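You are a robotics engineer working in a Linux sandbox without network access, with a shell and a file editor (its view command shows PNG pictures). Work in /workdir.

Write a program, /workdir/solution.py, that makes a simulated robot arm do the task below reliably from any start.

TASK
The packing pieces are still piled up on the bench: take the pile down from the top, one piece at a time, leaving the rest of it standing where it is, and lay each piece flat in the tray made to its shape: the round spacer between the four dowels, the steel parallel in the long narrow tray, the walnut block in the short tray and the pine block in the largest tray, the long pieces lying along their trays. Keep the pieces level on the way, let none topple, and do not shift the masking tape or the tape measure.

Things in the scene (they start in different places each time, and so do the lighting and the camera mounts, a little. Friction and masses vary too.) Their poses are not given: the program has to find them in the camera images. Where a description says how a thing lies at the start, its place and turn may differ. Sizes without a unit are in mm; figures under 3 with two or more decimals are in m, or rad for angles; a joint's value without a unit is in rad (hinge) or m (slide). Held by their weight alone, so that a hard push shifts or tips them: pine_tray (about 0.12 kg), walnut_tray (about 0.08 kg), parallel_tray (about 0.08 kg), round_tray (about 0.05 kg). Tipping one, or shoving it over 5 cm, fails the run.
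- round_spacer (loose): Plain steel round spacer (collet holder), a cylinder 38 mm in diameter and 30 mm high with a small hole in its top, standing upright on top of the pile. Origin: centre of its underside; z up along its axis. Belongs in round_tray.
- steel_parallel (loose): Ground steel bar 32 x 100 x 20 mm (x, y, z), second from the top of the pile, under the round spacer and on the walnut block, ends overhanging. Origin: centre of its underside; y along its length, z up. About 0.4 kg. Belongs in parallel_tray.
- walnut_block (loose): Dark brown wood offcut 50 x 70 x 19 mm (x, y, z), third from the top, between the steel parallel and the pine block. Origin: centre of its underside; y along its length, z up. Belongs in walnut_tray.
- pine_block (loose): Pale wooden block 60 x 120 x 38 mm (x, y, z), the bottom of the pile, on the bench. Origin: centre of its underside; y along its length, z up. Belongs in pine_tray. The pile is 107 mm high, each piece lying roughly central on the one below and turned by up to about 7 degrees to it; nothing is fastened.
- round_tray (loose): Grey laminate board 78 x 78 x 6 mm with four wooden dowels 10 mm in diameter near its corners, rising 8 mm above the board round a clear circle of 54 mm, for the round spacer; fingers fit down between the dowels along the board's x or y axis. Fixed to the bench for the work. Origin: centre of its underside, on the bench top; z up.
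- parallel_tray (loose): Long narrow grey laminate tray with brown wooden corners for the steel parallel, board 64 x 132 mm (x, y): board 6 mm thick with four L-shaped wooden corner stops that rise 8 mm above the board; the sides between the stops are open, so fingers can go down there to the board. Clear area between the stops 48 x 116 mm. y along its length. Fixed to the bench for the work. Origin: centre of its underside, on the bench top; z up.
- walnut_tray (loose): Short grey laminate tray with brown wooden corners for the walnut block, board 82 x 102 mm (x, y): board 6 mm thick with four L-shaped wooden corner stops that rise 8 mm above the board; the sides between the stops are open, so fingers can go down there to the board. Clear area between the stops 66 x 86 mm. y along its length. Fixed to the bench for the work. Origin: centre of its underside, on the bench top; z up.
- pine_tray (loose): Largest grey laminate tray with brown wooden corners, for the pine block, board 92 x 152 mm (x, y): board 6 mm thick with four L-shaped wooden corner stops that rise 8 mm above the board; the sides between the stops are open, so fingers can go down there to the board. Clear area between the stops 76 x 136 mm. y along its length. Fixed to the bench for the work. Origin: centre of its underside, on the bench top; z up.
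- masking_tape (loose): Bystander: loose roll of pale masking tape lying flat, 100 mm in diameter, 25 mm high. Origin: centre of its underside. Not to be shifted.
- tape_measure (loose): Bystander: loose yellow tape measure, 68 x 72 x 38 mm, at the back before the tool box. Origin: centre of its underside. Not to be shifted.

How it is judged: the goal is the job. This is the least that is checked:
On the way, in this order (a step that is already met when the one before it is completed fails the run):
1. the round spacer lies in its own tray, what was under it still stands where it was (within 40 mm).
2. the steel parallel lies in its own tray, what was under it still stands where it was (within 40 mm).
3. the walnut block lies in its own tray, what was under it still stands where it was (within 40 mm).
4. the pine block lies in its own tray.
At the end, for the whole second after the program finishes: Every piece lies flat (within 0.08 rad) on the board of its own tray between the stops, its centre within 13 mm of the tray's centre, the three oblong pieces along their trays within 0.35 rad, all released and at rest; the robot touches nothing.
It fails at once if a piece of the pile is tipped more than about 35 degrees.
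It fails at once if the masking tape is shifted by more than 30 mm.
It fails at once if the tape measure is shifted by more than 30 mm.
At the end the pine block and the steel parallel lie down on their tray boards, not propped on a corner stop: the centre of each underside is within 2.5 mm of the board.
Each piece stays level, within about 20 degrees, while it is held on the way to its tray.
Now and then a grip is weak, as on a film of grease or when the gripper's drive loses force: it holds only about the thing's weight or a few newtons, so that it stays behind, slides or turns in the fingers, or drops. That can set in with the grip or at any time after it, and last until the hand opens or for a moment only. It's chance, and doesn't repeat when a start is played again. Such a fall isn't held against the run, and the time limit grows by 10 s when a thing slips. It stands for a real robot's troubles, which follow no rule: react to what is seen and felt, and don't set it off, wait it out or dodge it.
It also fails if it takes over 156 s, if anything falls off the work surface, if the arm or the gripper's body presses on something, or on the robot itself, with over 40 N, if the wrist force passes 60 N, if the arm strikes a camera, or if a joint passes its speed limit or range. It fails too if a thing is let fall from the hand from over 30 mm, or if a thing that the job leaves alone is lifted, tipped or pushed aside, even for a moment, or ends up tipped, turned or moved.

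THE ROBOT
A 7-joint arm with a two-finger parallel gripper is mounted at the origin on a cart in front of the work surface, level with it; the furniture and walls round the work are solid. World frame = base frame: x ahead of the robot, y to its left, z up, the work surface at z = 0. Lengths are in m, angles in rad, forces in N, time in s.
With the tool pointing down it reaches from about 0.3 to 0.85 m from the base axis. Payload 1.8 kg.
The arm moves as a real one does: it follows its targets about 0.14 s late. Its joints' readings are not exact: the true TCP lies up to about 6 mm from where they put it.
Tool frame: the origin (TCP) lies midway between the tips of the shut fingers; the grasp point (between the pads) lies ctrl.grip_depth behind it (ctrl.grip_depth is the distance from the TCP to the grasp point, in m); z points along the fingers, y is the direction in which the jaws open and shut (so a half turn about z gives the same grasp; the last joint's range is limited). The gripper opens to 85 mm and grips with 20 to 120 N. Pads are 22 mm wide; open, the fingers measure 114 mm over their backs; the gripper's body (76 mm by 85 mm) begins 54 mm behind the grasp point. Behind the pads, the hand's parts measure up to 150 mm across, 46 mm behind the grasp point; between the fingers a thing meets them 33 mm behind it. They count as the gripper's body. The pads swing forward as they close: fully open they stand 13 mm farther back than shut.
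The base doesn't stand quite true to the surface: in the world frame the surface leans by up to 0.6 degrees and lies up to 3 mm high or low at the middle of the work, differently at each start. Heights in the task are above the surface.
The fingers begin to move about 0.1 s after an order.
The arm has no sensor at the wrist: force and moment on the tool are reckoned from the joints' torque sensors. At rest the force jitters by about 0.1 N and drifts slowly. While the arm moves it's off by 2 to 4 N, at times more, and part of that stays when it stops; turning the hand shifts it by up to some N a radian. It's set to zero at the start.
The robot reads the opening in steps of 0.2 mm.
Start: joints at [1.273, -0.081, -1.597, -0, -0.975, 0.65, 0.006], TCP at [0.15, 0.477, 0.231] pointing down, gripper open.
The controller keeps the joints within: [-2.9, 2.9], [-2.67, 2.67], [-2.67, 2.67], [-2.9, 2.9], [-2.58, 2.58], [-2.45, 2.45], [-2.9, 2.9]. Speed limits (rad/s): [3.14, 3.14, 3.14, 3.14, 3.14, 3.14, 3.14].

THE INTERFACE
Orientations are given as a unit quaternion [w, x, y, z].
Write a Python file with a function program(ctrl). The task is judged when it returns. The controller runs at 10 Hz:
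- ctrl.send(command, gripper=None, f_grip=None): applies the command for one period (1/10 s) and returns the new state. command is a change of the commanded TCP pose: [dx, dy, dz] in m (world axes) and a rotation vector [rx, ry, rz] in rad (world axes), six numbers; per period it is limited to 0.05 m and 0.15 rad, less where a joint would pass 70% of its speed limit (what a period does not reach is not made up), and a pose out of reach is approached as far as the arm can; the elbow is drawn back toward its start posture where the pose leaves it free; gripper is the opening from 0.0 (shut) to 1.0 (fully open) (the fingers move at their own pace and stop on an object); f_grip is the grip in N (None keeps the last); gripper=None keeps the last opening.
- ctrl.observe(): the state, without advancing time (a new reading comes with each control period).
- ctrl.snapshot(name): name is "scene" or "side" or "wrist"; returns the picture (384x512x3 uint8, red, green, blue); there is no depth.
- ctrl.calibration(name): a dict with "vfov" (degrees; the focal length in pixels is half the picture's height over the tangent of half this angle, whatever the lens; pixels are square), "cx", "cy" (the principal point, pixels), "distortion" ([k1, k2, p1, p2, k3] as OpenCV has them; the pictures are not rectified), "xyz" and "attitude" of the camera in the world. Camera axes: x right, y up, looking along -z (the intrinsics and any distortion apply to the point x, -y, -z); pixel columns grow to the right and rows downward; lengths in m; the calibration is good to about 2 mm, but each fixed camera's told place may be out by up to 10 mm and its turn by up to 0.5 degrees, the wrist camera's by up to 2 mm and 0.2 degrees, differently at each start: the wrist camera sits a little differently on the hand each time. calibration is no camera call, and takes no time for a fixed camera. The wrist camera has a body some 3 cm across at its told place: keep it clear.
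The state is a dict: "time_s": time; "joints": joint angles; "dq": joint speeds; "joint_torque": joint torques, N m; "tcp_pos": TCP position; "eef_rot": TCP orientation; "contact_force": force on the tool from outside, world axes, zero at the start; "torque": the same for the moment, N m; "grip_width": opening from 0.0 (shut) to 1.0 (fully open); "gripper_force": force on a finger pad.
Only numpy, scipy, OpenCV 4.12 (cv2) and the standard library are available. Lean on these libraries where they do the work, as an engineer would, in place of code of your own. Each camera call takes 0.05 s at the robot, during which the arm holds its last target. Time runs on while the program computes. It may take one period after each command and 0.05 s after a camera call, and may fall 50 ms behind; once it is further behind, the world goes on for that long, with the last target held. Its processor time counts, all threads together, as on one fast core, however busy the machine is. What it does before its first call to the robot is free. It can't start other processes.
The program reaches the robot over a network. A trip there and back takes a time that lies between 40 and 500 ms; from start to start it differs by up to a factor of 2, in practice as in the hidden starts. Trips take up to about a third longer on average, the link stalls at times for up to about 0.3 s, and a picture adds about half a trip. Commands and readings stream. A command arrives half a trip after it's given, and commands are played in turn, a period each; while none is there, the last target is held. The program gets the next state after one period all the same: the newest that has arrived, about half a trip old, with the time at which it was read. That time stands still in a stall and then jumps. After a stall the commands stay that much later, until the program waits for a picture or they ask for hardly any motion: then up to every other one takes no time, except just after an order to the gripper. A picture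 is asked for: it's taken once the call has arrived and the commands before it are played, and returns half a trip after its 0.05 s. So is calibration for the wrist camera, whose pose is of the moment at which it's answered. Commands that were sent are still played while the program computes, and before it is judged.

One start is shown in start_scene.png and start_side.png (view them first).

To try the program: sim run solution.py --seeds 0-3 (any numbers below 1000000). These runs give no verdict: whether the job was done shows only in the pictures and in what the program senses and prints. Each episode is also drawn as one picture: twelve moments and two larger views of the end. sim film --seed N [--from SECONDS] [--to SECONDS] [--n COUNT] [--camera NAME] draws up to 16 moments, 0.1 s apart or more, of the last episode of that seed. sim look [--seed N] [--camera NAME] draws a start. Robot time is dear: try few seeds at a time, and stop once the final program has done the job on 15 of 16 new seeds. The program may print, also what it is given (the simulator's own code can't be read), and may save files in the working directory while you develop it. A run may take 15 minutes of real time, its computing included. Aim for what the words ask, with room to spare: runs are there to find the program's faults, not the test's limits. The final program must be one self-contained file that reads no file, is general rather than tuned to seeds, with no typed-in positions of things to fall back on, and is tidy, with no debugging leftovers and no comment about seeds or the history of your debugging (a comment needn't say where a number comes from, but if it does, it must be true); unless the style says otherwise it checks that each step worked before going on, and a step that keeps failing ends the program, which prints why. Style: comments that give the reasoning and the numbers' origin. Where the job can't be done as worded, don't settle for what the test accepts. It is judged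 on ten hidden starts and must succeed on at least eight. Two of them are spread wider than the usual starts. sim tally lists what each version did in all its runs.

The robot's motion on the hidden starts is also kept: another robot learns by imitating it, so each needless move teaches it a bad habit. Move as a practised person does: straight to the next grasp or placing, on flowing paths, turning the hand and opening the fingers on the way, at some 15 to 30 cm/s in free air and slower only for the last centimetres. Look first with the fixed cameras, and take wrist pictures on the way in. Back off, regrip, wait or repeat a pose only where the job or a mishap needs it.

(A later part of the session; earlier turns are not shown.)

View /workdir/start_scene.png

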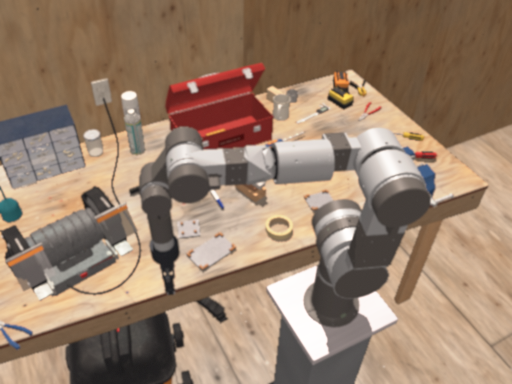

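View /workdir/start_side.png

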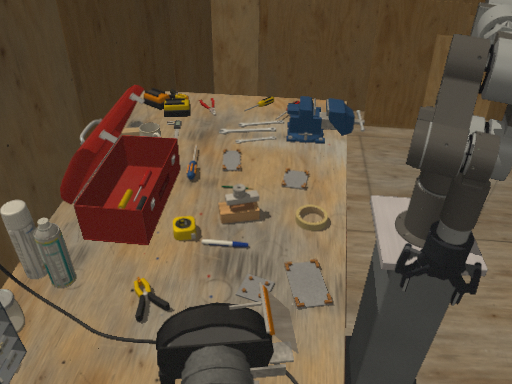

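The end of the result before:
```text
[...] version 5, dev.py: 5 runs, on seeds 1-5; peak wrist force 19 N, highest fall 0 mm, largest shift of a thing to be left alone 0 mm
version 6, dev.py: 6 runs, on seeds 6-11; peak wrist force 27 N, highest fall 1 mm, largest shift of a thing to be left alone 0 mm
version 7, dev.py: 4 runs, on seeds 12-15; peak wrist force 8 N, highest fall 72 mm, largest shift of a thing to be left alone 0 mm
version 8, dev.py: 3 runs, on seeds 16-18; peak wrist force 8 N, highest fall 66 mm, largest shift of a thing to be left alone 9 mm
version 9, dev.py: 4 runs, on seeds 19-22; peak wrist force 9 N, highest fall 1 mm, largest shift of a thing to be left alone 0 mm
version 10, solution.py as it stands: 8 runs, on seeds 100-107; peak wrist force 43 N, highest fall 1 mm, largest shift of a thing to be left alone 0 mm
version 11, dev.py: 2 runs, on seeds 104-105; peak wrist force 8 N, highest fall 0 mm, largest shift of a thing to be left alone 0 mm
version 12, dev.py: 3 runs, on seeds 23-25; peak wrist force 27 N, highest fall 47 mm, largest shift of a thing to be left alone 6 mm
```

View /workdir/m.png

```bash
cd /workdir && sed -n 292,375p act.py
```

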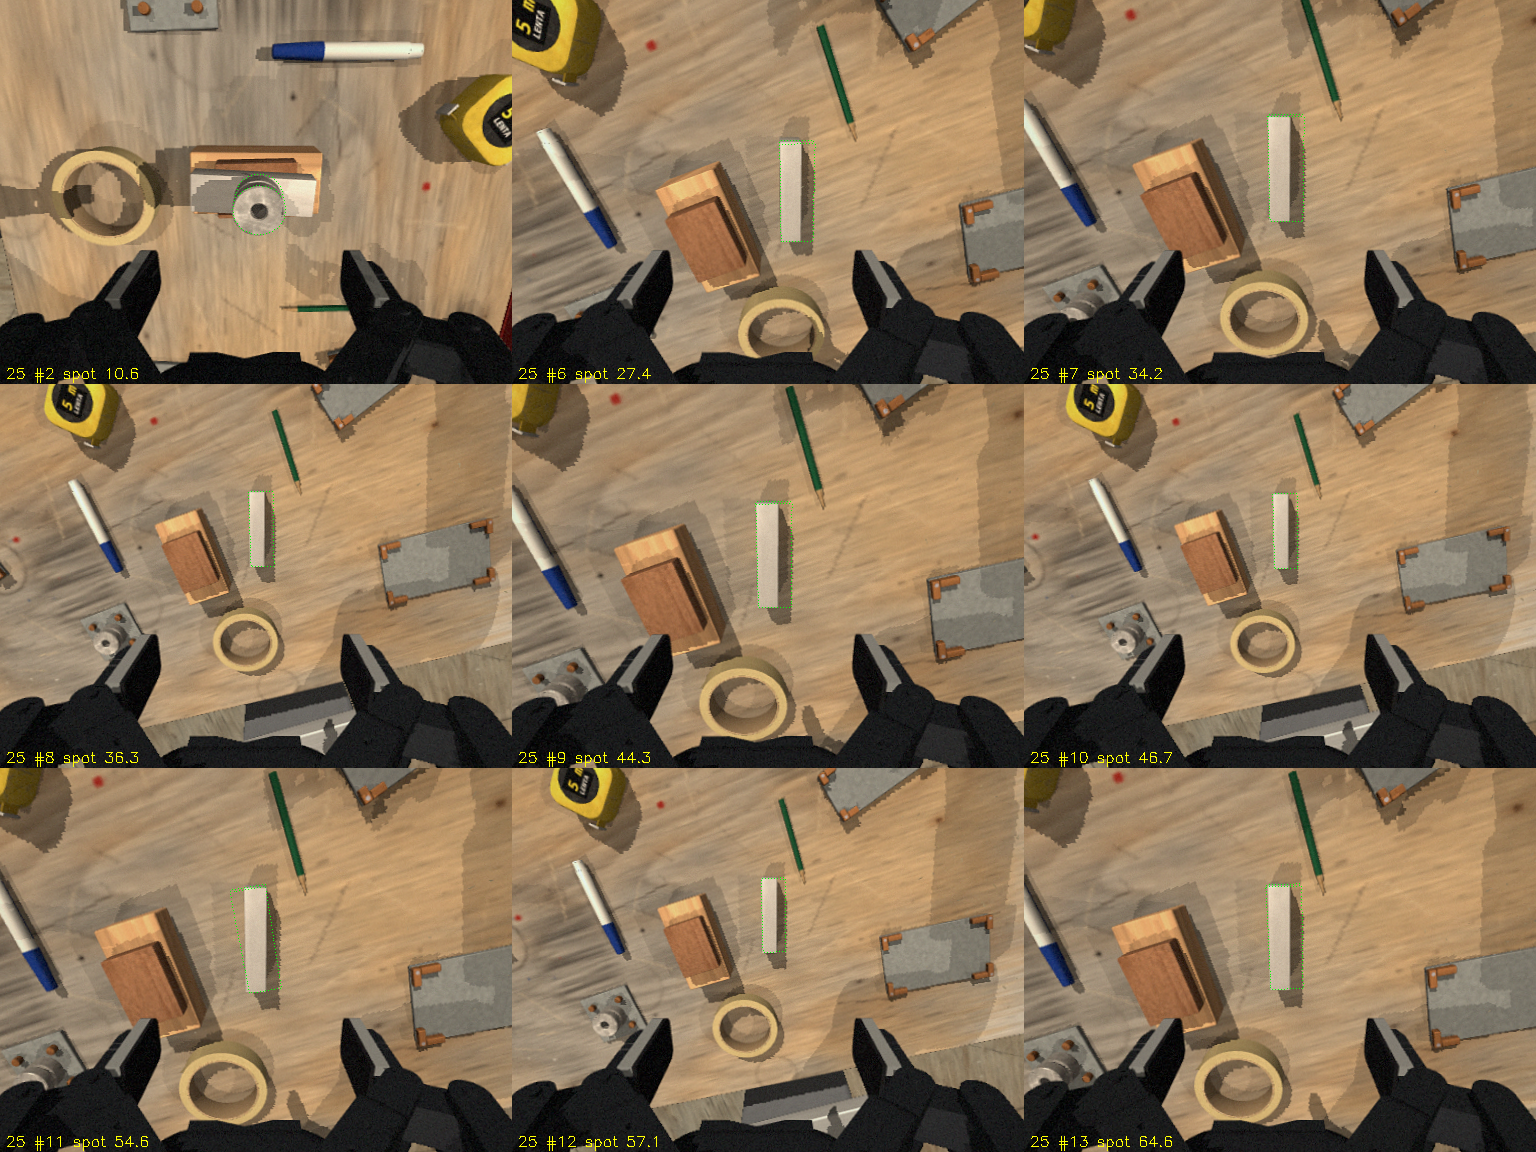

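```text
            spacer.pose = blocks[-1].pose @ pose(z=PIECES[self.stacked[-2]][2])
            rim_fit(view, spacer, x=0.03, y=0.012)
            freedom[spacer] = (0.0005, 0.0005, 0, 0, 0, 0)
        support = fine_fit(view, scene, freedom, common_height=0.005)
        print('pile', [(np.round(b.pose[:3,3]*1e3,1).tolist(), round(np.degrees(yaw_of(b.pose)),1), round(support[b],2)) for b in scene])  #DEV
        note(view, scene, 'pile')  #DEV
        if place is not None:
            return min(support[blocks[-1]], np.mean([support[block] for block in blocks])) > SUPPORTED
        # Checked against pieces in the hand, the first picture of the pile can give a height a few
        # mm too high, and the later ones too low, so the two are averaged.
        rise = (self.things[PILE].pose[2, 3] - scene[0].pose[2, 3]) / 2
        for piece in scene:
            piece.pose = pose(z=rise) @ piece.pose
        return support[blocks[-1]] > SUPPORTED

    def scan(self, view, held=()):
        """Search a wrist picture for whatever has not been found yet."""
        for key in [key for key in self.things if key not in self.found]:
            for score, place in self.candidates(view, key, held)[:4]:
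                if score < 0.38 or self.near(place) & self.measured:
                    continue
                if key == PILE:
                    good, place = self.fit_pile(view, place), self.pieces[self.stacked[0]].pose
                else:
                    tray = make_tray(key)
                    tray.pose = place
                    grid_fit(view, [tray, *held], tray, x=0.008, y=0.008, yaw=0.1)
                    support = fine_fit(view, [tray, *held], {tray: flat_freedom(tray, 0.005)})[tray]
                    print('scan', key, round(score,2), round(support,2), tray.xy.round(3))  #DEV
                    note(view, [tray], 'scan')  #DEV
                    good, place = support > 0.75, tray.pose
                if good:
                    self.confirm(key, place)
                    break

    def find(self, keys, lookouts=LOOKOUTS, held=None, grasp=None):
        """Look from the lookouts, nearest first. Returns whether these things are all found."""
        for lookout in sorted(lookouts, key=lambda p: np.linalg.norm(p[:2, 3] - self.arm.target[:2, 3])):
            if self.found >= set(keys):
                break
            self.arm.move(*self.arm.way_up(0.14), lookout)
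            view = self.arm.look()
            if held:
                held.pose = self.arm.hand @ grasp
            self.scan(view, [held] if held else [])
        return self.found >= set(keys)

    def pile_top(self):
        return sum(PIECES[name][2] for name in self.stacked)

    def approach_spacer(self):
        """Go above the whole pile and measure it, and make sure that every tray is known."""
        arm, pile, tray = self.arm, self.things[PILE], self.things[SPACER]
        self.find(self.things, LOOKOUTS[:1])
        for _ in range(3):
            if not self.find([PILE]):
                break
            # The spacer is round, so the hand takes it already turned to suit its tray.
            hover = pose(*pile.xy, self.pile_top() + 0.06, yaw_of(tray.pose))
            arm.move(arm.best_turn(hover, tray.symmetry), opening=PIECES[SPACER][1] + PLAY)
            view = arm.look()
            yaws = yaw_of(pile.pose) + steps(0.45, 0.09)
            matches = search(view, pile, pile.xy - 0.04, pile.xy + 0.04, yaws, 0.003)
            if any(self.fit_pile(view, place) for _, place in matches):
                self.confirm(PILE, self.pieces[self.stacked[0]].pose)
            else:
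                self.forget(PILE)
            self.scan(view)
            if self.found >= set(self.things) and np.linalg.norm(pile.xy - arm.target[:2, 3]) < 0.05:
                self.pieces[SPACER].pose = pose(*self.pieces[SPACER].pose[:3, 3], yaw_of(arm.target))
                return
            if not self.find(self.things):
                break
        raise Failure("cannot find the pile and all four trays; found for: " + ", ".join(sorted(self.found)))

    def approach_block(self, name):
        """Go above the top block and measure the pile again. Returns whether it still stands."""
        arm = self.arm
        hover = raised(grasp_pose(name, self.pieces[name].pose), max(self.pile_top() + 0.055, 0.1))
        arm.move(*arm.way_up(0.085), arm.best_turn(hover, np.pi), opening=PIECES[name][1] + PLAY)
        return self.fit_pile(arm.look())

    # -- moving a piece
```

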